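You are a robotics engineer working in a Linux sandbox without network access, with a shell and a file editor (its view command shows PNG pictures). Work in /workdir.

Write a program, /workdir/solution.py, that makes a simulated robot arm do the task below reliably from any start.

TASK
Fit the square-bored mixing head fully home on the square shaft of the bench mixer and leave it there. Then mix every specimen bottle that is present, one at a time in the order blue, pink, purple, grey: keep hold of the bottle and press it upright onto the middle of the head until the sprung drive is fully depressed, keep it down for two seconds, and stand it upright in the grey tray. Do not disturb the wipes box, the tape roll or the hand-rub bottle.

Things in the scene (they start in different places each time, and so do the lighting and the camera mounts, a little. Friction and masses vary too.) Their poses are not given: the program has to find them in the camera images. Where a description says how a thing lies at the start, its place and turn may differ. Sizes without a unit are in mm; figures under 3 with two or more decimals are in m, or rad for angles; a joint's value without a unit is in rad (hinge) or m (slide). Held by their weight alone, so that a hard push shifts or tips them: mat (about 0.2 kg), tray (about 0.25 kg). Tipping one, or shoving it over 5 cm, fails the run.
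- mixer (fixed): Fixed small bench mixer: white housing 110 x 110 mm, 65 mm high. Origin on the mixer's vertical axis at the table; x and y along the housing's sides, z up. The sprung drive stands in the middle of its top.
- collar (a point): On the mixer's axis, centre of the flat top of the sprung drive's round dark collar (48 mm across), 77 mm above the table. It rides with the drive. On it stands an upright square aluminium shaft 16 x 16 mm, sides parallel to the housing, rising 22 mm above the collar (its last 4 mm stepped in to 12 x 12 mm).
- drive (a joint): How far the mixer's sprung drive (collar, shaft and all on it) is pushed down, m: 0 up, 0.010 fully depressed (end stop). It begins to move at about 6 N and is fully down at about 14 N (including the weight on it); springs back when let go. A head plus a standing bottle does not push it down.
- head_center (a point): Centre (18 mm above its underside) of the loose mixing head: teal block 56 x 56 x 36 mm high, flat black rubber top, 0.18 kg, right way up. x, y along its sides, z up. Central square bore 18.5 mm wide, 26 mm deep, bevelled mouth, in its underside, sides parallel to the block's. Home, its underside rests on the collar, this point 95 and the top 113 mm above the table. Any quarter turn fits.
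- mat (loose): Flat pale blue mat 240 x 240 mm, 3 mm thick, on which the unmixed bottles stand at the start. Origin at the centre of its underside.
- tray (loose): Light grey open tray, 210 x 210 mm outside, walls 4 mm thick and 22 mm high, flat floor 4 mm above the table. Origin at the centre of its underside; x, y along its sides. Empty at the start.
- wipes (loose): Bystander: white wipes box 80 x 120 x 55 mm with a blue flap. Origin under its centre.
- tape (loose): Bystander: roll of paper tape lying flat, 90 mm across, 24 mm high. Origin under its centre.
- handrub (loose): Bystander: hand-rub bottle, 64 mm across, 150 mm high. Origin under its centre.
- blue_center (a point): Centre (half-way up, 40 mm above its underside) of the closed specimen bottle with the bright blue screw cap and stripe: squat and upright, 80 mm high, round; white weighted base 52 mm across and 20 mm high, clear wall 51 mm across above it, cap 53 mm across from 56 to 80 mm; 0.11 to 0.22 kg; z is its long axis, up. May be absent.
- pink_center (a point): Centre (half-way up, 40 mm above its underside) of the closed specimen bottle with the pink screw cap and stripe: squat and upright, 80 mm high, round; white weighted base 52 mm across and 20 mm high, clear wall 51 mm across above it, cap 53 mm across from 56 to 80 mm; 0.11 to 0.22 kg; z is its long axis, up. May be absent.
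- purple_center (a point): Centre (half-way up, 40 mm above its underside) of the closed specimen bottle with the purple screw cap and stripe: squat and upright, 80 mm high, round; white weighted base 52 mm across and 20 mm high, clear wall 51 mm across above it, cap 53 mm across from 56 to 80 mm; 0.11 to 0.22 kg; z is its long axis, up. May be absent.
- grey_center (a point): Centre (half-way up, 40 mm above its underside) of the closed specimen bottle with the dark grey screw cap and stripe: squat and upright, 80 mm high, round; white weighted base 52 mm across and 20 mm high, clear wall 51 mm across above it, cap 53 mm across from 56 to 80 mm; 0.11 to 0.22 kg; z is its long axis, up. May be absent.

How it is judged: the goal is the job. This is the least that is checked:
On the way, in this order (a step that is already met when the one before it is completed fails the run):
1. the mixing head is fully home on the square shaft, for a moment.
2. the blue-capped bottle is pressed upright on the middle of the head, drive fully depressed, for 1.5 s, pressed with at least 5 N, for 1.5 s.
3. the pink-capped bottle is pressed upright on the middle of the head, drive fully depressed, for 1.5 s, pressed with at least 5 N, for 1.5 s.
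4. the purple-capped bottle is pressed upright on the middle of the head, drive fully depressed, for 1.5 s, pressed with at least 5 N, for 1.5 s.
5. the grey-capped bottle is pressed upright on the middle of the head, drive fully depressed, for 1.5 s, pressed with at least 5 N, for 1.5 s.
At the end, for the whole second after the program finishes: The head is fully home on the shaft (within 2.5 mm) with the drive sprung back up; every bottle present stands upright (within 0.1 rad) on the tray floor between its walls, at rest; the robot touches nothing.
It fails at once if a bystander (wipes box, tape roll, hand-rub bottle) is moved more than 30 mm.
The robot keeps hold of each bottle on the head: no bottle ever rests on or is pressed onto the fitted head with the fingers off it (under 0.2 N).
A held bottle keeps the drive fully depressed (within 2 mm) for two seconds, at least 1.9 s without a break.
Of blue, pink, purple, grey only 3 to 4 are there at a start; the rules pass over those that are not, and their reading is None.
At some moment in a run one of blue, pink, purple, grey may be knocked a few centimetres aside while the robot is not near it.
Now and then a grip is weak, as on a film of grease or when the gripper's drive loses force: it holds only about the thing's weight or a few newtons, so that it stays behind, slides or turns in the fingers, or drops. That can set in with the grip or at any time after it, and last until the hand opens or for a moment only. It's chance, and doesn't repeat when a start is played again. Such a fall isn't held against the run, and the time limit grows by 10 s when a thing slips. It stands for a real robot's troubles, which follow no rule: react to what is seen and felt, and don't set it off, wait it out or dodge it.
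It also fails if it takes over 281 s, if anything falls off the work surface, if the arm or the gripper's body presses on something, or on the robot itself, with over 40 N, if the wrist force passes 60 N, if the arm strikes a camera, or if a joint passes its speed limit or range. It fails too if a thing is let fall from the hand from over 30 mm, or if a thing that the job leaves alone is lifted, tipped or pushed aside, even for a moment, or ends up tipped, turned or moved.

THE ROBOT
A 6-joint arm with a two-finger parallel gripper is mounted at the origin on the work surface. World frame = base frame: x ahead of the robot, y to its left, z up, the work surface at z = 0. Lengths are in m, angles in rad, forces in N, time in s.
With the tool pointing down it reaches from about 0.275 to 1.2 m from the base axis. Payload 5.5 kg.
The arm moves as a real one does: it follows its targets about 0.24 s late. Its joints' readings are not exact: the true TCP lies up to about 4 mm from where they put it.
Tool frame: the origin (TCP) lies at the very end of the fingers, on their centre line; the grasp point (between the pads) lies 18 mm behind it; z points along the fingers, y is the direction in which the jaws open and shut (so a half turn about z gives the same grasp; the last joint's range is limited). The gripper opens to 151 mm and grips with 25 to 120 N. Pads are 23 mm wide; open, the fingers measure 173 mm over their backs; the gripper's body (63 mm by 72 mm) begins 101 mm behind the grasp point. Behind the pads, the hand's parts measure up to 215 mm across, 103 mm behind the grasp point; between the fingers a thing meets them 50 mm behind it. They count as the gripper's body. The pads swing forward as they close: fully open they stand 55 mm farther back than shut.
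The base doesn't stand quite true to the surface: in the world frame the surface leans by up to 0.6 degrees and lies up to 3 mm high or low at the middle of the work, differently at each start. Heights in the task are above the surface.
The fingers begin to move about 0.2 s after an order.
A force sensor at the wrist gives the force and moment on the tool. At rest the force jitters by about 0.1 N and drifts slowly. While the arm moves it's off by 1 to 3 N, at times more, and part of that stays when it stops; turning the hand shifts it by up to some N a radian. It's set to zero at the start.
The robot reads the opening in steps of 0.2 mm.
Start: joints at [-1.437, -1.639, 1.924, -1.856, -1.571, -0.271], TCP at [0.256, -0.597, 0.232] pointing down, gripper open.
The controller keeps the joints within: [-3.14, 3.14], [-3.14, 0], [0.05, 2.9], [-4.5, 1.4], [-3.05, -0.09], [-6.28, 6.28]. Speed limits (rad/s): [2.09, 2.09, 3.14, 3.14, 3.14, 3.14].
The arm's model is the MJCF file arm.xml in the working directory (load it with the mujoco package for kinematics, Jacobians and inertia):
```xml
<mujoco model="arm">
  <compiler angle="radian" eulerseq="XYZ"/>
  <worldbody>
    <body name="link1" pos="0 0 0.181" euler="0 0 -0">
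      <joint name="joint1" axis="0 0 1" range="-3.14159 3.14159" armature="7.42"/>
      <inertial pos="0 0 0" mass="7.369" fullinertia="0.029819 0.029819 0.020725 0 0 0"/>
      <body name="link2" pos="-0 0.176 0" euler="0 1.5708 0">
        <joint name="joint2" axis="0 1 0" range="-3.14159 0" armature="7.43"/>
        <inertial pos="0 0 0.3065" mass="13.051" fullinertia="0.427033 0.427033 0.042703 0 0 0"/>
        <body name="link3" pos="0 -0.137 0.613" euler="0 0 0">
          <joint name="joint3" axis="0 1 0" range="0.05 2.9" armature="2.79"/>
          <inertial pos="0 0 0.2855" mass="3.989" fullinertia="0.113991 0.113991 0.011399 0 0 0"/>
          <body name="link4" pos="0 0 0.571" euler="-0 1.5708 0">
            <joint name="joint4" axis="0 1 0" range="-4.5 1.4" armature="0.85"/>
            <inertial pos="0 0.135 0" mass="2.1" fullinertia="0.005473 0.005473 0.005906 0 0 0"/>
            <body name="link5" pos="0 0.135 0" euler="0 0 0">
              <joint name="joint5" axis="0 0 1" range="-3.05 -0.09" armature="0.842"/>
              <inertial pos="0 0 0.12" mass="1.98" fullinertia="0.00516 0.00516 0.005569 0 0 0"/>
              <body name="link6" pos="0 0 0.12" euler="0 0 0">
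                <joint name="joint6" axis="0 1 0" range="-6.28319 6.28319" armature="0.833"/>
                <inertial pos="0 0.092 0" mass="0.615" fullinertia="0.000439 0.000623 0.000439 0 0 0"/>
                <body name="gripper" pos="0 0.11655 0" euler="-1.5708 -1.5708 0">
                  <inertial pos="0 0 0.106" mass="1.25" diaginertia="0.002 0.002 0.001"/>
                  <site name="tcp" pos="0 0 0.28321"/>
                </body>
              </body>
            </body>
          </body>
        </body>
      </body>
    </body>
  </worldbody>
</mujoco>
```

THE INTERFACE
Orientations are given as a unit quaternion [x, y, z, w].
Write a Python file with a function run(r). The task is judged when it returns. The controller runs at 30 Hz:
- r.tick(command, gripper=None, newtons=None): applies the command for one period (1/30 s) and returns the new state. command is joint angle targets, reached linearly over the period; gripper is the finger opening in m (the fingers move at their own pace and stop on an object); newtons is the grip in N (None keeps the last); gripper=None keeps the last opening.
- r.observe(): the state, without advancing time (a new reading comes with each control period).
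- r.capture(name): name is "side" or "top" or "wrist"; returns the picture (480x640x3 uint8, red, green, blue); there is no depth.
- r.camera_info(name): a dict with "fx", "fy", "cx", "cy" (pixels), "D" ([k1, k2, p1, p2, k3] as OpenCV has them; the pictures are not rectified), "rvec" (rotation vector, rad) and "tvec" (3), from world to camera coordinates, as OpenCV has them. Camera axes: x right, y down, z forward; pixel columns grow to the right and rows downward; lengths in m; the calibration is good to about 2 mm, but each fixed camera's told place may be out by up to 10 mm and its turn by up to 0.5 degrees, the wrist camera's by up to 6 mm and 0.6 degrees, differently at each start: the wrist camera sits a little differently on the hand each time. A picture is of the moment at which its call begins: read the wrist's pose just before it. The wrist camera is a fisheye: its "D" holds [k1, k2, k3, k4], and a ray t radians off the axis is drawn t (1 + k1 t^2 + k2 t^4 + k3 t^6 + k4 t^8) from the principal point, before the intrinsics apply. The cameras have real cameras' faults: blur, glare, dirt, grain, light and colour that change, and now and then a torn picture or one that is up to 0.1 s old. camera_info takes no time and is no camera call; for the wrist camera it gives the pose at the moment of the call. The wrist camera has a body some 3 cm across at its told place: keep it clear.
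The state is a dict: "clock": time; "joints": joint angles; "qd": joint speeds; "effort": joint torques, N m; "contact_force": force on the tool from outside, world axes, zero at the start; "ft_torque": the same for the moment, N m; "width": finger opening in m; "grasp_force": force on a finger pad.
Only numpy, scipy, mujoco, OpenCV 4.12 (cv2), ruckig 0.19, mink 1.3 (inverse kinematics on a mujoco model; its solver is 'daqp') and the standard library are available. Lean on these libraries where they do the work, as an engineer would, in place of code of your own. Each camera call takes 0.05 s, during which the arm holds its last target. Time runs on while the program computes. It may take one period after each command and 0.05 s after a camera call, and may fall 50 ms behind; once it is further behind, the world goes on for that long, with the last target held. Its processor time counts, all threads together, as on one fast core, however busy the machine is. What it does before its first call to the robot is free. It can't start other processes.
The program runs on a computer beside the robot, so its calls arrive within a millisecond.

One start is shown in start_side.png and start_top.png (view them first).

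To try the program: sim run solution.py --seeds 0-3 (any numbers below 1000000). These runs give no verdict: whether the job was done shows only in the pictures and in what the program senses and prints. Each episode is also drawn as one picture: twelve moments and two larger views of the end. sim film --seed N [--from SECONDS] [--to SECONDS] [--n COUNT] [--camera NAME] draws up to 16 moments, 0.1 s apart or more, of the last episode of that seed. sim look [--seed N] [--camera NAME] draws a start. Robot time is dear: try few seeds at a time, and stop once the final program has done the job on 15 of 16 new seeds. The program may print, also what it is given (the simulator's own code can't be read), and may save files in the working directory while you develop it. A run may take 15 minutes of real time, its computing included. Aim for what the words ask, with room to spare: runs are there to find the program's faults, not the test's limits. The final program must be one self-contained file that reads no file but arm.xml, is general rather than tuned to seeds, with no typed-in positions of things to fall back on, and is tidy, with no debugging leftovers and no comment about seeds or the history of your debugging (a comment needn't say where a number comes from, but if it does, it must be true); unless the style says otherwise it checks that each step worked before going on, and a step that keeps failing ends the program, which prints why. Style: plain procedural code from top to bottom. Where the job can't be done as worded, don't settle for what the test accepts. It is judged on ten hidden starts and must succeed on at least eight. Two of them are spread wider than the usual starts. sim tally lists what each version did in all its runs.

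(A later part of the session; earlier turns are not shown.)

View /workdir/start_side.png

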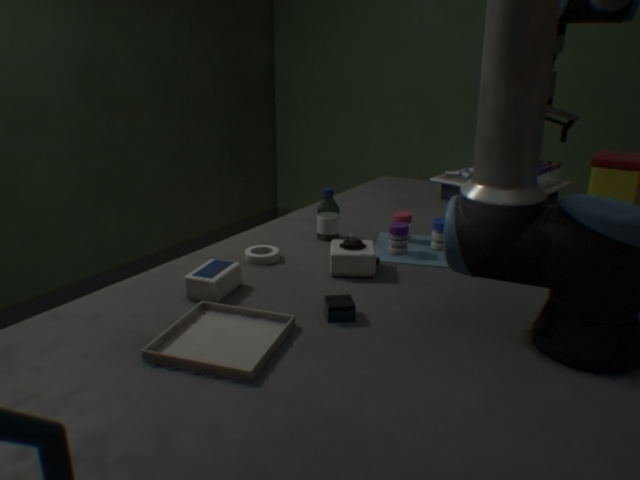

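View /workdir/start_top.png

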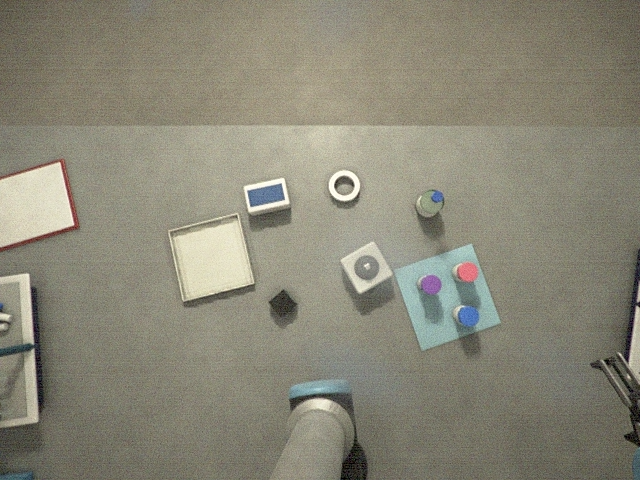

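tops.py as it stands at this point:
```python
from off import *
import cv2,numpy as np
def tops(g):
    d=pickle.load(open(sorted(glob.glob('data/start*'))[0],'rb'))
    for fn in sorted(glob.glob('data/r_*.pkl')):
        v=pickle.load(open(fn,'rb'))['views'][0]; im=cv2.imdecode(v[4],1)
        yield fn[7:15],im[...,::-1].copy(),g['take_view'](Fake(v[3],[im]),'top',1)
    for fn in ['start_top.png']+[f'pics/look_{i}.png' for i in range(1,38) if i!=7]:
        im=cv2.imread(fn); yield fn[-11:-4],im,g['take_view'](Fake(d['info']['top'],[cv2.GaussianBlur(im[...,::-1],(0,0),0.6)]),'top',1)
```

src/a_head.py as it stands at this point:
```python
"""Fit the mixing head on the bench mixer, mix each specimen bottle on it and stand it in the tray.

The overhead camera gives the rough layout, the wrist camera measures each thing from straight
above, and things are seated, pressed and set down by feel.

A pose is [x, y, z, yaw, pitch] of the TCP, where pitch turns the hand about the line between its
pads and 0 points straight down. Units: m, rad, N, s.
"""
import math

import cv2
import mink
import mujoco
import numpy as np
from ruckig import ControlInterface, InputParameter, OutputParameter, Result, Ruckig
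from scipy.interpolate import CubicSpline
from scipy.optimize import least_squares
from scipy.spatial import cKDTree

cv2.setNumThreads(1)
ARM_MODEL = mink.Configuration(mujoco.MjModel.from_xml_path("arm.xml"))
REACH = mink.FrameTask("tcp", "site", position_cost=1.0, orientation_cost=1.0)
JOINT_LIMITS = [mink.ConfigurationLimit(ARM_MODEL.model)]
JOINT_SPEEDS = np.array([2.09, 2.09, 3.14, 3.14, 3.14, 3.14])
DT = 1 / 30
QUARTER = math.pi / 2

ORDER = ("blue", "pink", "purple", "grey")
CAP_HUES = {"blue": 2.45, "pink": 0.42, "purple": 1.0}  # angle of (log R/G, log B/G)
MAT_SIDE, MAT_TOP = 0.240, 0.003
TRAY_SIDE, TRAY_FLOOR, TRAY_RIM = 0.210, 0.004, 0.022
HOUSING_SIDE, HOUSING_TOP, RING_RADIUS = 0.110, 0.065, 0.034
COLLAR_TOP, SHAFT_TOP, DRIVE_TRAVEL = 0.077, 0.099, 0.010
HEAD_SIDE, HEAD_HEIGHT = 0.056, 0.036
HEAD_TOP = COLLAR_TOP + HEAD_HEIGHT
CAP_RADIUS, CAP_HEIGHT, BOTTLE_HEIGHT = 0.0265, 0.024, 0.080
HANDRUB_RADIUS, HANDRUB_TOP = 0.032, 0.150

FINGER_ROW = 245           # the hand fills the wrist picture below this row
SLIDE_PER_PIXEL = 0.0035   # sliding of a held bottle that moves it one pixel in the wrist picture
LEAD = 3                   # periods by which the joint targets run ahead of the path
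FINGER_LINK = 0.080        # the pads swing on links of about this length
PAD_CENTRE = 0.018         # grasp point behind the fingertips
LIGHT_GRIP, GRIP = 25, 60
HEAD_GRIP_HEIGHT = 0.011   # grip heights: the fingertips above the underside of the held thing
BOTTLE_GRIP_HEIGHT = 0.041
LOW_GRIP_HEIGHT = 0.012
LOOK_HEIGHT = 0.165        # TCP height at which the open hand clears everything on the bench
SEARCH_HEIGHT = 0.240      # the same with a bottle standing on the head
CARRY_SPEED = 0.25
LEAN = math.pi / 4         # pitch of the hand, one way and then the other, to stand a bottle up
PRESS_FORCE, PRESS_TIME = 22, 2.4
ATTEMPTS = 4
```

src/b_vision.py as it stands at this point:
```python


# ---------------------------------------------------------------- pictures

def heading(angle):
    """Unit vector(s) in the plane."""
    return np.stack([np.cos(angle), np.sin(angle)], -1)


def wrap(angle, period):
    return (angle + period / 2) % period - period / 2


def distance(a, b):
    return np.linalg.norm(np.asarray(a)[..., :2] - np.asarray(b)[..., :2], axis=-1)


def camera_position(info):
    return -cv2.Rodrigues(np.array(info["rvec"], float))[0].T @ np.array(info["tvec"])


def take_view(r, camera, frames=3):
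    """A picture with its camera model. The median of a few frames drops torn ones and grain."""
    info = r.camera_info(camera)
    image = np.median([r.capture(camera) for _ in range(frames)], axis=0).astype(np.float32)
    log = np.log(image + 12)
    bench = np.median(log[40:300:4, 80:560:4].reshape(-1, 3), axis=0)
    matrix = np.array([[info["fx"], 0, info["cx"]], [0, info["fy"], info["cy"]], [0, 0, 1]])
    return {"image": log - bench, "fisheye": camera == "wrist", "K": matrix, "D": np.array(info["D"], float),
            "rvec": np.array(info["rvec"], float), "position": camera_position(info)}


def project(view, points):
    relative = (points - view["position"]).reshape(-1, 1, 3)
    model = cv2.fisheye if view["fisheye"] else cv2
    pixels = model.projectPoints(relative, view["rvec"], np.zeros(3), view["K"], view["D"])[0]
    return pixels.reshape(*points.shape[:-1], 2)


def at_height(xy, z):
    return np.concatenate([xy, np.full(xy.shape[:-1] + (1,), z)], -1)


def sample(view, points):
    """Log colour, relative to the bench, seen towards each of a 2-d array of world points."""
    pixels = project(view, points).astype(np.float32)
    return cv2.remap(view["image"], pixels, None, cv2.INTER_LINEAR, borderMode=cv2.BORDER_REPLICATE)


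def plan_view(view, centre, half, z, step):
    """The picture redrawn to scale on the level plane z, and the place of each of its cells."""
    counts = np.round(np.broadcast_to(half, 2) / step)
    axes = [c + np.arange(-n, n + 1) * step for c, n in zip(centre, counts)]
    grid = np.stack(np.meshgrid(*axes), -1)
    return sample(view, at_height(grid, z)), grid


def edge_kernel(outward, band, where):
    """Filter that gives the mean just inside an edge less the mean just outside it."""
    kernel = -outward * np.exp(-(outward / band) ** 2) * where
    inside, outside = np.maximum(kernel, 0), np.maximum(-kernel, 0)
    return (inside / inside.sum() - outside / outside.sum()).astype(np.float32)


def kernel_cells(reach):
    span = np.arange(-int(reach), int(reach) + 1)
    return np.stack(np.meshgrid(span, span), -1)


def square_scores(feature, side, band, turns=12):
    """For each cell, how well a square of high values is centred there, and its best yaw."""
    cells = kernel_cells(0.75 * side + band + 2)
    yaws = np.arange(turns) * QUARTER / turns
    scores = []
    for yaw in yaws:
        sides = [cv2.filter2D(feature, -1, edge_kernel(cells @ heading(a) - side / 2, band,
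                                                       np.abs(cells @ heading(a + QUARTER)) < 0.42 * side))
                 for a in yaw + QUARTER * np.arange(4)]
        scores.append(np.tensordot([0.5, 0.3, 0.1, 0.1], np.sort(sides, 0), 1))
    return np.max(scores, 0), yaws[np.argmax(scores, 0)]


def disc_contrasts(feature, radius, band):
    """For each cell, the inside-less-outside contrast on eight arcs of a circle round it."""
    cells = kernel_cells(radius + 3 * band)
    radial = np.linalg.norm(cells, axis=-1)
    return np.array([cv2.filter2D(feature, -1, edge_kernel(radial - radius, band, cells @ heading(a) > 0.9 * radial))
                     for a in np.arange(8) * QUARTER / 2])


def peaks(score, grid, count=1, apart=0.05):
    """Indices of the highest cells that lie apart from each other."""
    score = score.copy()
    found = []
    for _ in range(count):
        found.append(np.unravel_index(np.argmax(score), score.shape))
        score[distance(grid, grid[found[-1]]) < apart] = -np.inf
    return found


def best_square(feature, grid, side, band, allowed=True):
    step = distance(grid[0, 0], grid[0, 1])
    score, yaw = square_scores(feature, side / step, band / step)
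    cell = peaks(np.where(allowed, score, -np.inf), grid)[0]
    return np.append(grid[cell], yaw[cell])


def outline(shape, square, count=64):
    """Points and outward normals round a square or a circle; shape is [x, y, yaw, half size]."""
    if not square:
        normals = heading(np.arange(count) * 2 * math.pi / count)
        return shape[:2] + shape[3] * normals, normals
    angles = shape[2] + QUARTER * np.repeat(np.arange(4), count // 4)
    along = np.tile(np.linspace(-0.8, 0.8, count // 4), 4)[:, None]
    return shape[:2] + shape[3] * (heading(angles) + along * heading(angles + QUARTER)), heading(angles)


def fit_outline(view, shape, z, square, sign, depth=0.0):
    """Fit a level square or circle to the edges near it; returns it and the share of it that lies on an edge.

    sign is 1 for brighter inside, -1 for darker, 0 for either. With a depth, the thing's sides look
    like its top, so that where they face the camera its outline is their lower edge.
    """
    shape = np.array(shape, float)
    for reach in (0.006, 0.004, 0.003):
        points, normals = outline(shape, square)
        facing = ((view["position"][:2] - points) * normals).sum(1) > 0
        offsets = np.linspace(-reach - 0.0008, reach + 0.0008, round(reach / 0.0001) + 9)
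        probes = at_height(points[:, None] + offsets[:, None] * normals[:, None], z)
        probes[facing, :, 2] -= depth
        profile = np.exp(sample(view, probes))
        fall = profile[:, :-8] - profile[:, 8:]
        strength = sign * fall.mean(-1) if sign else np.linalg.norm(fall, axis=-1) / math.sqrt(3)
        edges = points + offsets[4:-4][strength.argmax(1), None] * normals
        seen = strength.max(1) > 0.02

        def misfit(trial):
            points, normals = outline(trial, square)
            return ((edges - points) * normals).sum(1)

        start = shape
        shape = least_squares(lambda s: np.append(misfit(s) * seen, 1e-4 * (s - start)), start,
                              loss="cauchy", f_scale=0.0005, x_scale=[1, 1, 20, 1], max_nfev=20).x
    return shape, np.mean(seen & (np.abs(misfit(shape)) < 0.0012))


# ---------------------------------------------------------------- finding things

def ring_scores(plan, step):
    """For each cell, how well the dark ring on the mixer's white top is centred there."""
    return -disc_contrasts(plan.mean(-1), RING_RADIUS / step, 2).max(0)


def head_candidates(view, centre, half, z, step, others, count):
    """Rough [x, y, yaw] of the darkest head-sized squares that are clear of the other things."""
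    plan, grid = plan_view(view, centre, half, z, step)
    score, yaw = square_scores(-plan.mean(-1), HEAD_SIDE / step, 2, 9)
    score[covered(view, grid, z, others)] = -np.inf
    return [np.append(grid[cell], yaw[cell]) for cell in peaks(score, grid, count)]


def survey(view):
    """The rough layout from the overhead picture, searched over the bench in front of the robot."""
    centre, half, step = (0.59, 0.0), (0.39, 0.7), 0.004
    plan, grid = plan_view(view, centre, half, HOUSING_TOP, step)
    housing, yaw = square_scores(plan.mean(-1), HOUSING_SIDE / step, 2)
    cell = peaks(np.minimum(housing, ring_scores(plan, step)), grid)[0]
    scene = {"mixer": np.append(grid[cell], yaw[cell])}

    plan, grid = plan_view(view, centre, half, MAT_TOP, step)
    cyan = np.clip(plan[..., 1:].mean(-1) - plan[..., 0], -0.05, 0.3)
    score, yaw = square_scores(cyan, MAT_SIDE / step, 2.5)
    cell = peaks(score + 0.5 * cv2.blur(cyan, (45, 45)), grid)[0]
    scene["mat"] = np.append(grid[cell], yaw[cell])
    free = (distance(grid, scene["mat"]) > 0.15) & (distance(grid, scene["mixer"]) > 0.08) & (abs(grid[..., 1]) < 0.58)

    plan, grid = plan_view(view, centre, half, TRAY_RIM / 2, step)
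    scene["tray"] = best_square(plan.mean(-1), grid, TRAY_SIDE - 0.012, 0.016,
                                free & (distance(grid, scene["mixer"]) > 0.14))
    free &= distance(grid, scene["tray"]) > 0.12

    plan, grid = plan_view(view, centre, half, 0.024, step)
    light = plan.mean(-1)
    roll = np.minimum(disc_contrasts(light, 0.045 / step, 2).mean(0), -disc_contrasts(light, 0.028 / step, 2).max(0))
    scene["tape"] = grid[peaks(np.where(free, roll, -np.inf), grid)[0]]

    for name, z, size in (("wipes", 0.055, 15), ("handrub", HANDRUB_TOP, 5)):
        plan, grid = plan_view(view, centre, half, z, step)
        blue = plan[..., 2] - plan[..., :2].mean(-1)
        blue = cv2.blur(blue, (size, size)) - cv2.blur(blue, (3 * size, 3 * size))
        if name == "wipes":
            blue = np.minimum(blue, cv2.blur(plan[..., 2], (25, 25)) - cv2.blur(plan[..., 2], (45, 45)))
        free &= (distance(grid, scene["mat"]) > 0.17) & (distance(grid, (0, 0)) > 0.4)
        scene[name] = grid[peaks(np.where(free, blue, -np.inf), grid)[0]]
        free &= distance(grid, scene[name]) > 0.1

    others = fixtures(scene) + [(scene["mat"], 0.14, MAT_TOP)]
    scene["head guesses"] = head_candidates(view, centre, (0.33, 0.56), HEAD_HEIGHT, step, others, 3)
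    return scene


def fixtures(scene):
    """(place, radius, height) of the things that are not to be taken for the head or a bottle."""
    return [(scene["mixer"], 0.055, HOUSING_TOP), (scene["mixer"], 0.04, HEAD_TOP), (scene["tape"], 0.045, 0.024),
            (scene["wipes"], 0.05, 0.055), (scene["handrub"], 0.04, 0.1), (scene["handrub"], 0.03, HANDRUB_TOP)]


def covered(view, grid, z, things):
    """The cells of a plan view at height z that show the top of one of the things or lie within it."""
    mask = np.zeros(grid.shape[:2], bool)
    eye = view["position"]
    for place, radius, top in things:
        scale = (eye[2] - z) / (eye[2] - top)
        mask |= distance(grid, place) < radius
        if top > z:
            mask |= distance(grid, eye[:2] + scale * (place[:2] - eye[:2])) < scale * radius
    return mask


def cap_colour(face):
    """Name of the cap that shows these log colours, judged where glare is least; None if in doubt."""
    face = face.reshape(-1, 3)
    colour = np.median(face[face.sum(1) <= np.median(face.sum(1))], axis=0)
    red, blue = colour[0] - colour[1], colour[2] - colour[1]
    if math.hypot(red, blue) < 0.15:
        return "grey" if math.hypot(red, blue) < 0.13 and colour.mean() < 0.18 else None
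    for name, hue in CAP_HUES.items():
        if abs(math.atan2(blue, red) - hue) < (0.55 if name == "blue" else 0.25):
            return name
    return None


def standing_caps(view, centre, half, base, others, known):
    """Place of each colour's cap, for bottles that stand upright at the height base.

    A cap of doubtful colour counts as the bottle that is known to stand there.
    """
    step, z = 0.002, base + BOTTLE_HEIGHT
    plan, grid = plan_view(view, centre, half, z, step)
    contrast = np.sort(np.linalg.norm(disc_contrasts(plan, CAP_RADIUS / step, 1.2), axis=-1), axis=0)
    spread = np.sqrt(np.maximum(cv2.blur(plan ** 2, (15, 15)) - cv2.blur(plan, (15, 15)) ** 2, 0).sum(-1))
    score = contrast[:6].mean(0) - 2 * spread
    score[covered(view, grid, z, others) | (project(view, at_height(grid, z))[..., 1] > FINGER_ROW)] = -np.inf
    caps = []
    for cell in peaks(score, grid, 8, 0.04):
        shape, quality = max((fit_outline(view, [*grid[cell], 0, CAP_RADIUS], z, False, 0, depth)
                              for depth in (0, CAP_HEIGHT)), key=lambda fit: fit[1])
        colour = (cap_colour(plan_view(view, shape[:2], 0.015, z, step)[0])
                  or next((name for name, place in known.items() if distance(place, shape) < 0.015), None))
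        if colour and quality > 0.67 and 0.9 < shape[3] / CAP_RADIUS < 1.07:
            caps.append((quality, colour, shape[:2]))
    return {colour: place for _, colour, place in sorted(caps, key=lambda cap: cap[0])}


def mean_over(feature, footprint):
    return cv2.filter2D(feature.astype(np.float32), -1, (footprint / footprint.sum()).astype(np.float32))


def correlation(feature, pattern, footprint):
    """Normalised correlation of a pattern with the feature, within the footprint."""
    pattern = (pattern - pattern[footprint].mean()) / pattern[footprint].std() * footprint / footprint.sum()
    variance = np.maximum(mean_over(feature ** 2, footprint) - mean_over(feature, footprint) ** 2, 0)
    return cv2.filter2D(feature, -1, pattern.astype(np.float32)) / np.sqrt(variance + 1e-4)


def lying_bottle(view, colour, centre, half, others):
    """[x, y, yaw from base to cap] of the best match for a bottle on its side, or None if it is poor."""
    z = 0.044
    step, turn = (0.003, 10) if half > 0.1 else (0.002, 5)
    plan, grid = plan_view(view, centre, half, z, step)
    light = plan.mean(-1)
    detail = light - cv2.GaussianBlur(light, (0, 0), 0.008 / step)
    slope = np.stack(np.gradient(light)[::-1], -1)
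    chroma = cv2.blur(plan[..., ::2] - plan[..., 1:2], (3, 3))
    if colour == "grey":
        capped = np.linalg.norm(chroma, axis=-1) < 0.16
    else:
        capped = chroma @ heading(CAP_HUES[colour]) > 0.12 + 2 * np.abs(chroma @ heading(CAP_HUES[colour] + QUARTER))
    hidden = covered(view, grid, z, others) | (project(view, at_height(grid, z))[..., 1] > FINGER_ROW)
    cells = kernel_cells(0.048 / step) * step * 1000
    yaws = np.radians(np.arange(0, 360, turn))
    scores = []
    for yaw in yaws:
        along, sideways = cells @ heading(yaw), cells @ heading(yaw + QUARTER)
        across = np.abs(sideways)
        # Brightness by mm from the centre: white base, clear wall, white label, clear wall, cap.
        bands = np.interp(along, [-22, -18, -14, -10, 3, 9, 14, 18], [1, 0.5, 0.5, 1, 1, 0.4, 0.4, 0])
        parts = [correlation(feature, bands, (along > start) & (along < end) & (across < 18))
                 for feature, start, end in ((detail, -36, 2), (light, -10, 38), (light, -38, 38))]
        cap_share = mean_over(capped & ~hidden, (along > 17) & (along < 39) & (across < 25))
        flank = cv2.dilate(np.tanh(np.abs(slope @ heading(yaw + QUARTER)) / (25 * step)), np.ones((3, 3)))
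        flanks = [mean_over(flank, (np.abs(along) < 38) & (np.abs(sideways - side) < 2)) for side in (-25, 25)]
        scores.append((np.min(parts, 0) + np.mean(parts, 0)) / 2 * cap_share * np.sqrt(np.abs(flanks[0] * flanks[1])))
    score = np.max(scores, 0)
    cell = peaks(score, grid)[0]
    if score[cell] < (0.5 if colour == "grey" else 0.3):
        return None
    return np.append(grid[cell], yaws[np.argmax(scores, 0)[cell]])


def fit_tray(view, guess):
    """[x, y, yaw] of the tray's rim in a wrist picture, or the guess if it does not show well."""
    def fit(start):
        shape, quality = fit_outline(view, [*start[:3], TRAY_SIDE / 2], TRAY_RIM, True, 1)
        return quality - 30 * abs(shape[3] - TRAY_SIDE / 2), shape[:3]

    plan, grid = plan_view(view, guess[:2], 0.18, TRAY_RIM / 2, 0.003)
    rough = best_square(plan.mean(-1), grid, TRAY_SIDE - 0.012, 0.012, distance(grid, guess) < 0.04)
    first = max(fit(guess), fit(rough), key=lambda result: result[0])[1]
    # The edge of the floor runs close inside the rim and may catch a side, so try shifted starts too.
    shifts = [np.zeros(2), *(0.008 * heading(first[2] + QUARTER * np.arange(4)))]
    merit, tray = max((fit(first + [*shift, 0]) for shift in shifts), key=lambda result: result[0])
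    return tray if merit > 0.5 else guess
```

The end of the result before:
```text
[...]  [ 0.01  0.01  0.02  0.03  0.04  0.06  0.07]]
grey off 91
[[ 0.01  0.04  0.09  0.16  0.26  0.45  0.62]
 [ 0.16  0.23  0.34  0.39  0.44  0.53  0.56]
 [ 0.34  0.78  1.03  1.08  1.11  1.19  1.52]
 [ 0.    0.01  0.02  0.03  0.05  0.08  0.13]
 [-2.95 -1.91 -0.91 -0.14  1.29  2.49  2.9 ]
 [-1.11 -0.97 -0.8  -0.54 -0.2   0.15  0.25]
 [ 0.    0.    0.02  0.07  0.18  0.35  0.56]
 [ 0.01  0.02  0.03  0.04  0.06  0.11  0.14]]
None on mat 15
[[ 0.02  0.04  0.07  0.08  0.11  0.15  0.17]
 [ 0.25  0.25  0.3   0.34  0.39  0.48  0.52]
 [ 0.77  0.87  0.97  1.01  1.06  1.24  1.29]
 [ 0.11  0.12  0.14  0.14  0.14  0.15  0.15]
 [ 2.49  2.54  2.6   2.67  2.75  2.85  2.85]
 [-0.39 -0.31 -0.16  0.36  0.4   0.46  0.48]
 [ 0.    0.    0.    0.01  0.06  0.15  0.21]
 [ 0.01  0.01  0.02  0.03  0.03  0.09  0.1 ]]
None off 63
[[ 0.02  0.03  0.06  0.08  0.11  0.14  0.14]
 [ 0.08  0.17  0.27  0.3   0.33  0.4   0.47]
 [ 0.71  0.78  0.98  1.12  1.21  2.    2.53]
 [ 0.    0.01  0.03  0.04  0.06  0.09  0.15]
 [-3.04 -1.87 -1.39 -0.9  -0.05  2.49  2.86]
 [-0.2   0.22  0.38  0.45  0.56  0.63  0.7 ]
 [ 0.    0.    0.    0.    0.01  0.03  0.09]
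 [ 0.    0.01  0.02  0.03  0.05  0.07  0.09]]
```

```bash
cd /workdir && python - <<'E'
import pickle,numpy as np
rows=pickle.load(open('rows.pkl','rb'))
f=lambda r:print(r[0],r[1],r[2],r[6],np.round([r[3],r[4],r[5],r[7],r[8],r[9],r[10],r[11]],2))
np.set_printoptions(suppress=True)
print('grey on');[f(r) for r in sorted([r for r in rows if r[6]=='grey' and r[1]],key=lambda r:r[4])[:14]]
print('grey off not head');[f(r) for r in sorted([r for r in rows if r[6]=='grey' and not r[1] and not r[2]],key=lambda r:-r[4])[:8]]
print('grey off head');[f(r) for r in sorted([r for r in rows if r[6]=='grey' and not r[1] and r[2]],key=lambda r:-r[4])[:6]]
print('blue');[f(r) for r in sorted([r for r in rows if r[6]=='blue' and (r[7]>.25 or r[4]>.47)],key=lambda r:r[4])[:14]]
E
```

```text
grey on
look_25 True False grey [ 0.09  0.41  1.05  0.02 -0.96 -0.48  0.15  0.05]
25839001 True False grey [ 0.1   0.42  1.15  0.04  0.91 -0.41  0.16  0.06]
look_33 True False grey [ 0.1   0.44  0.86  0.01  1.99 -0.34  0.15  0.04]
24625763 True False grey [ 0.03  0.47  1.07  0.01  2.4  -0.34  0.16  0.07]
look_23 True False grey [ 0.15  0.47  0.88  0.04  2.01 -0.49  0.15  0.04]
23008879 True False grey [ 0.15  0.48  0.99  0.03  1.4  -0.55  0.18  0.04]
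24625763 True False grey [ 0.07  0.53  0.99  0.13  2.63 -0.28  0.08  0.04]
/look_5 True False grey [ 0.16  0.53  0.94  0.01 -1.08 -0.35  0.17  0.03]
23008879 True False grey [ 0.08  0.56  1.06  0.04 -2.1  -0.3   0.04  0.03]
look_36 True False grey [ 0.13  0.59  1.02  0.02 -1.42  0.    0.1   0.03]
look_23 True False grey [ 0.07  0.62  1.03  0.03 -2.54 -0.3   0.02  0.01]
look_30 True False grey [ 0.18  0.66  0.98  0.06 -1.79 -0.26  0.1   0.02]
look_32 True False grey [ 0.3   0.66  0.99  0.06 -1.99 -0.02  0.12  0.06]
look_33 True False grey [ 0.22  0.66  1.01  0.06 -2.12 -0.26  0.1   0.02]
grey off not head
25600240 False False grey [ 0.07  0.56  0.75  0.03 -0.91 -0.32  0.08  0.03]
24625763 False False grey [ 0.11  0.55  1.07  0.02  0.37 -0.43  0.17  0.06]
24992843 False False grey [ 0.14  0.53  1.07  0.07 -0.2  -0.21  0.02  0.05]
look_37 False False grey [ 0.15  0.5   1.04  0.01 -1.83 -0.4   0.14  0.02]
look_20 False False grey [ 0.07  0.48  0.83  0.03 -0.71 -0.29  0.01  0.07]
look_35 False False grey [ 0.08  0.45  1.11  0.   -2.69 -0.37  0.04  0.06]
look_26 False False grey [ 0.09  0.44  1.03  0.05  2.44 -0.33  0.06  0.04]
look_31 False False grey [ 0.12  0.44  0.91  0.01 -2.95 -0.37  0.03  0.07]
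grey off head
27261609 False True grey [ 0.08  0.53  1.05  0.03  2.86 -0.37  0.03  0.04]
27359338 False True grey [ 0.08  0.53  1.05  0.03  2.86 -0.37  0.03  0.04]
look_34 False True grey [ 0.25  0.53  1.22  0.02 -0.44 -0.77  0.03  0.03]
25600240 False True grey [ 0.48  0.47  1.08  0.03 -0.73 -0.96  0.19  0.05]
25647037 False True grey [ 0.23  0.47  1.07  0.02  2.08 -0.83  0.07  0.04]
25652356 False True grey [ 0.52  0.47  1.07  0.02 -1.04 -0.99  0.36  0.07]
blue
/look_4 True False blue [0.14 0.5  1.03 0.16 2.7  0.01 0.03 0.03]
look_27 True False blue [0.1  0.5  0.9  0.18 2.78 0.37 0.05 0.03]
26471936 True False blue [0.1  0.52 1.06 0.17 2.76 0.36 0.01 0.03]
look_32 True False blue [0.21 0.52 0.97 0.58 2.25 0.01 0.2  0.05]
25839001 True False blue [ 0.12  0.53  1.03  0.17  2.71 -0.11  0.12  0.04]
25652356 True False blue [0.1  0.55 0.79 0.18 2.9  0.39 0.05 0.03]
look_27 True False blue [ 0.16  0.55  0.98  0.18  2.79 -0.06  0.13  0.06]
25600240 True False blue [ 0.07  0.56  0.96  0.16  2.76 -0.12  0.11  0.05]
27258917 True False blue [ 0.07  0.61  0.89  0.17  2.86 -0.06  0.07  0.05]
27261609 True False blue [ 0.14  0.61  1.    0.5   2.17 -0.25  0.16  0.05]
27359338 True False blue [ 0.14  0.61  1.    0.5   2.17 -0.25  0.16  0.05]
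/look_5 True False blue [ 0.32  0.61  1.04  0.59  2.2  -0.03  0.24  0.01]
look_15 True False blue [ 0.23  0.61  1.    0.62  2.2  -0.31  0.25  0.02]
look_17 True False blue [0.2  0.61 1.   0.49 2.01 0.17 0.25 0.04]
```

```bash
cd /workdir && cp -r src src_old && python - <<'E'
import re
def sub(fn,old,new):
    s=open(fn).read(); assert s.count(old)==1,(fn,old[:60],s.count(old)); open(fn,'w').write(s.replace(old,new))
def between(fn,a,b,new):
    s=open(fn).read(); i=s.index(a); j=s.index(b,i) if b else len(s); open(fn,'w').write(s[:i]+new+s[j:])
A,B,D='src/a_head.py','src/b_vision.py','src/d_task.py'
sub(A,'''The overhead camera gives the rough layout, the wrist camera measures each thing from straight
above, and things are seated, pressed and set down by feel.''','''The overhead camera tells what stands where, the wrist camera measures each thing from straight
above unless glare blinds it, and things are seated, pressed and set down by feel.''')
sub(A,'CARRY_SPEED = 0.25\n','PARKED_X = 0.30            # drawn back to this x, the arm is out of the overhead camera\'s way\nCARRY_SPEED = 0.25\n')

sub(B,'''    return {"image": log - bench, "fisheye": camera == "wrist", "K": matrix, "D": np.array(info["D"], float),
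            "rvec": np.array(info["rvec"], float), "position": camera_position(info)}''',
'''    return {"image": log - bench, "white": math.log(255) - bench, "fisheye": camera == "wrist", "K": matrix,
            "D": np.array(info["D"], float), "rvec": np.array(info["rvec"], float), "position": camera_position(info)}''')
between(B,'def head_candidates','def survey','''def head_fits(view, centre, half, z, others):
    """(merit, [x, y, yaw]) of the darkest head-sized squares that are clear of the other things, best first."""
    step = 0.002 if view["fisheye"] else 0.004
    plan, grid = plan_view(view, centre, half, z, step)
    score, yaw = square_scores(-plan.mean(-1), HEAD_SIDE / step, 2, 9)
    score[covered(view, grid, z, others)] = -np.inf
    fits = []
    for cell in peaks(score, grid, 3 if view["fisheye"] else 6):
        shape, quality = fit_outline(view, [*grid[cell], yaw[cell], HEAD_SIDE / 2], z, True, -1, HEAD_HEIGHT)
        fits.append((quality - 10 * max(abs(2 * shape[3] / HEAD_SIDE - 1) - 0.03, 0), shape[:3]))
    return sorted(fits, key=lambda fit: -fit[0])


''')
sub(B,'''    """The rough layout from the overhead picture, searched over the bench in front of the robot."""''',
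'''    """The layout from the overhead picture, searched over the bench in front of the robot."""''')
sub(B,'''    scene = {"mixer": np.append(grid[cell], yaw[cell])}
''','''    ring = fit_outline(view, [*grid[cell], 0, RING_RADIUS], HOUSING_TOP, False, -1)[0]
    housing = fit_outline(view, [*ring[:2], yaw[cell], HOUSING_SIDE / 2], HOUSING_TOP, True, 1)[0]
    scene = {"mixer": np.append(ring[:2], housing[2])}
''')
sub(B,'''        free &= distance(grid, scene[name]) > 0.1

    others = fixtures(scene) + [(scene["mat"], 0.14, MAT_TOP)]
    scene["head guesses"] = head_candidates(view, centre, (0.33, 0.56), HEAD_HEIGHT, step, others, 3)
''','''        free &= distance(grid, scene[name]) > 0.1
''')
between(B,'def cap_colour','def mean_over','''def cap_colour(view, face):
    """Name and strength of the colour of a cap's face, judged where glare is least. No name if in doubt."""
    face = face.reshape(-1, 3)
    colour = np.median(face[face.sum(1) <= np.median(face.sum(1))], axis=0)
    red, blue = colour[0] - colour[1], colour[2] - colour[1]
    strength = math.hypot(red, blue)
    if np.sum(colour > view["white"]) > 1:
        return None, strength
    if strength < 0.15:
        return "grey" if strength < 0.13 and colour.mean() < 0.18 else None, strength
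    for name, hue in CAP_HUES.items():
        if abs(math.atan2(blue, red) - hue) < (0.55 if name == "blue" else 0.25):
            return name, strength
    return None, strength


def standing_caps(view, centre, half, base, others):
    """(colour, place) of the caps of bottles that stand upright at the height base, the clearest last."""
    step, z = 0.002 if view["fisheye"] else 0.003, base + BOTTLE_HEIGHT
    plan, grid = plan_view(view, centre, half, z, step)
    contrast = np.sort(np.linalg.norm(disc_contrasts(plan, CAP_RADIUS / step, 1.2), axis=-1), axis=0)
    patch = (round(0.03 / step),) * 2
    spread = np.sqrt(np.maximum(cv2.blur(plan ** 2, patch) - cv2.blur(plan, patch) ** 2, 0).sum(-1))
    score = contrast[:6].mean(0) - 2 * spread
    score[covered(view, grid, z, others)] = -np.inf
    caps = []
    for cell in peaks(score, grid, 8, 0.04):
        shape, quality = max((fit_outline(view, [*grid[cell], 0, CAP_RADIUS], z, False, 0, depth)
                              for depth in (0, CAP_HEIGHT)), key=lambda fit: fit[1])
        colour, strength = cap_colour(view, plan_view(view, shape[:2], 0.015, z, step)[0])
        if view["fisheye"]:
            clear = quality > 0.67
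        elif colour == "grey":
            clear = quality > 0.58
        else:
            clear = quality > 0.48 and strength > 0.28 and spread[cell] < 0.08
        if clear and 0.9 < shape[3] / CAP_RADIUS < 1.1:
            caps.append((quality + score[cell], colour, shape[:2]))
    return [cap[1:] for cap in sorted(caps, key=lambda cap: cap[0])]


''')
sub(B,'''    """The cells of a plan view at height z that show the top of one of the things or lie within it."""
    mask = np.zeros(grid.shape[:2], bool)
''','''    """The cells of a plan view at height z that show the hand or the top of one of the things, or lie within one."""
    mask = np.zeros(grid.shape[:2], bool)
    if view["fisheye"]:
        mask |= project(view, at_height(grid, z))[..., 1] > FINGER_ROW
''')
sub(B,'''    hidden = covered(view, grid, z, others) | (project(view, at_height(grid, z))[..., 1] > FINGER_ROW)
''','''    hidden = covered(view, grid, z, others)
''')
sub(B,"tray's rim in a wrist picture, or","tray's rim, or")
E
cat > t14.py <<'E'
from tops import *
G=load('abcd'); globals().update(G)
out=[];np.set_printoptions(suppress=True,precision=2);P=[]
for name,im,view in tops(G):
    t=time.time(); sc=survey(view); t1=time.time()
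    caps=dict(standing_caps(view,(0.56,0),(0.26,0.6),MAT_TOP,fixtures(sc))); t2=time.time()
    hf=head_fits(view,(0.56,0),(0.28,0.56),HEAD_HEIGHT,fixtures(sc)+[(p,.035,.08) for p in caps.values()]); t3=time.time()
    tr=fit_tray(view,sc['tray']); t4=time.time()
    print(name,sorted(caps),np.array([h[0] for h in hf[:3]]),tr is not sc['tray'])
    P.append([*sc['mat'][:2],*sc['tray'][:2],*sc['mixer'][:2],*hf[0][1][:2],min(p[0] for p in caps.values()),*view['position']])
    im=cv2.resize(im,None,fx=2,fy=2)
    for c,p in caps.items():
        cv2.putText(im,c[:2],tuple((2*project(view,np.append(p,.083))+(-12,6)).astype(int).tolist()),0,.8,(0,255,255),2)
    for r,sd,z in ((hf[0][1],.056,.036),(tr,.21,.022)):
        Q=at_height(r[:2]+sd/2**.5*heading(r[2]+np.pi/4+np.arange(4)*np.pi/2),z)
        cv2.polylines(im,[(2*project(view,Q)+.5).round().astype(np.int32)],True,(0,0,255),2)
    out.append(cv2.resize(im[330:730,200:1100],None,fx=.43,fy=.43,interpolation=cv2.INTER_AREA))
print(t1-t,t2-t1,t3-t2,t4-t3); P=np.array(P); print(P.min(0),P.max(0),abs(P).min(0),sep='\n')
out+=[out[0]*0]*(-len(out)%5)
cv2.imwrite('m1.png',np.vstack([np.hstack(out[i:i+5]) for i in range(0,len(out),5)]))
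E
python t14.py
```

View /workdir/m1.png

```text
22932597 ['blue', 'grey', 'pink', 'purple'] [0.95 0.38 0.23] True
23008879 ['blue', 'grey', 'pink', 'purple'] [0.89 0.53 0.34] True
23336064 ['blue', 'grey', 'pink', 'purple'] [0.98 0.44 0.42] True
24499059 ['blue', 'grey', 'pink'] [0.75 0.41 0.23] True
24625763 ['blue', 'purple'] [0.83 0.18 0.08] True
24960866 ['grey', 'pink', 'purple'] [ 0.8   0.31 -0.86] True
24968578 ['blue', 'grey', 'purple'] [ 0.81  0.28 -0.91] True
24992843 ['grey', 'pink', 'purple'] [ 0.84  0.48 -0.98] True
25103568 ['blue', 'grey', 'pink', 'purple'] [0.97 0.41 0.31] True
25600240 ['blue', 'grey', 'pink', 'purple'] [ 0.92 -1.17 -1.31] True
25647037 ['blue', 'grey', 'pink'] [0.89 0.31 0.21] True
25652356 ['blue', 'grey', 'pink', 'purple'] [0.95 0.36 0.2 ] True
25708297 ['blue', 'grey', 'pink', 'purple'] [ 0.92  0.36 -0.62] True
25839001 ['blue', 'pink', 'purple'] [0.89 0.5  0.41] True
25975728 ['blue', 'grey', 'pink', 'purple'] [0.78 0.23 0.12] True
26137633 ['grey', 'pink', 'purple'] [0.97 0.25 0.25] True
26471936 ['blue', 'grey', 'purple'] [ 0.86  0.22 -0.41] True
27258591 ['grey', 'pink', 'purple'] [ 0.97  0.28 -0.53] True
27258917 ['blue', 'grey', 'pink', 'purple'] [ 0.17  0.06 -0.52] True
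27261396 ['grey', 'pink', 'purple'] [0.91 0.53 0.27] True
27261609 ['blue', 'pink', 'purple'] [ 0.78  0.47 -0.65] True
27359338 ['blue', 'pink', 'purple'] [ 0.78  0.47 -0.65] True
art_top ['blue', 'pink', 'purple'] [0.69 0.53 0.52] True
/look_1 ['blue', 'grey', 'pink', 'purple'] [0.92 0.45 0.33] True
/look_2 ['blue', 'grey', 'purple'] [0.81 0.4  0.38] True
/look_3 ['blue', 'grey', 'pink', 'purple'] [ 0.88 -0.59 -1.07] True
/look_4 ['grey', 'pink', 'purple'] [0.94 0.44 0.22] True
/look_5 ['blue', 'pink', 'purple'] [0.88 0.2  0.05] True
/look_6 ['blue', 'grey', 'pink', 'purple'] [0.78 0.32 0.02] True
/look_8 ['blue', 'grey', 'pink'] [ 0.69  0.22 -0.01] True
/look_9 ['blue', 'pink', 'purple'] [0.89 0.28 0.13] True
look_10 ['grey', 'pink', 'purple'] [0.75 0.38 0.36] True
look_11 ['blue', 'grey', 'purple'] [0.92 0.27 0.21] False
look_12 ['blue', 'grey', 'pink', 'purple'] [ 0.88  0.14 -0.37] True
look_13 ['blue', 'grey', 'pink', 'purple'] [0.92 0.45 0.36] True
look_14 ['blue', 'purple'] [0.72 0.48 0.41] True
look_15 ['blue', 'grey', 'pink', 'purple'] [0.84 0.27 0.02] True
look_16 ['blue', 'pink', 'purple'] [0.92 0.25 0.25] True
look_17 ['blue', 'grey', 'pink', 'purple'] [0.8  0.62 0.23] True
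look_18 ['blue', 'grey', 'purple'] [0.84 0.45 0.44] True
look_19 ['blue', 'grey', 'pink', 'purple'] [ 0.75  0.09 -0.84] True
look_20 ['blue', 'grey', 'pink', 'purple'] [0.83 0.48 0.41] True
look_21 ['blue', 'grey', 'pink', 'purple'] [ 0.77 -0.22 -0.75] True
look_22 ['blue', 'grey', 'pink', 'purple'] [0.83 0.53 0.41] True
look_23 ['blue', 'grey', 'pink', 'purple'] [0.78 0.27 0.22] True
look_24 ['blue', 'grey', 'purple'] [ 0.8   0.17 -0.22] True
look_25 ['blue', 'grey', 'pink', 'purple'] [ 0.77  0.42 -0.19] True
look_26 ['blue', 'pink', 'purple'] [ 0.91  0.19 -0.51] True
look_27 ['blue', 'grey', 'pink', 'purple'] [ 0.81  0.25 -0.25] True
look_28 ['blue', 'grey', 'purple'] [0.89 0.31 0.3 ] True
look_29 ['blue', 'grey', 'pink', 'purple'] [0.77 0.32 0.23] True
look_30 ['blue', 'grey', 'pink', 'purple'] [ 0.64  0.25 -0.18] True
look_31 ['grey', 'pink', 'purple'] [0.92 0.44 0.38] True
look_32 ['blue', 'grey', 'pink', 'purple'] [0.67 0.39 0.38] True
look_33 ['blue', 'grey', 'pink', 'purple'] [0.33 0.29 0.27] True
look_34 ['blue', 'grey', 'pink', 'purple'] [ 0.66  0.17 -0.63] True
look_35 ['blue', 'grey', 'pink'] [0.94 0.47 0.24] True
look_36 ['blue', 'grey', 'pink', 'purple'] [0.92 0.31 0.31] True
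look_37 ['blue', 'grey', 'pink', 'purple'] [ 0.73  0.05 -0.1 ] True
1.4603264331817627 0.5254471302032471 0.4010274410247803 0.38147902488708496
[ 0.38 -0.44  0.36 -0.45  0.53 -0.15  0.4  -0.44  0.32  0.44 -0.03  1.19]
[0.59 0.38 0.62 0.44 0.74 0.13 0.62 0.22 0.53 0.5  0.02 1.24]
[0.38 0.16 0.36 0.16 0.53 0.01 0.4  0.   0.32 0.44 0.   1.19]
```

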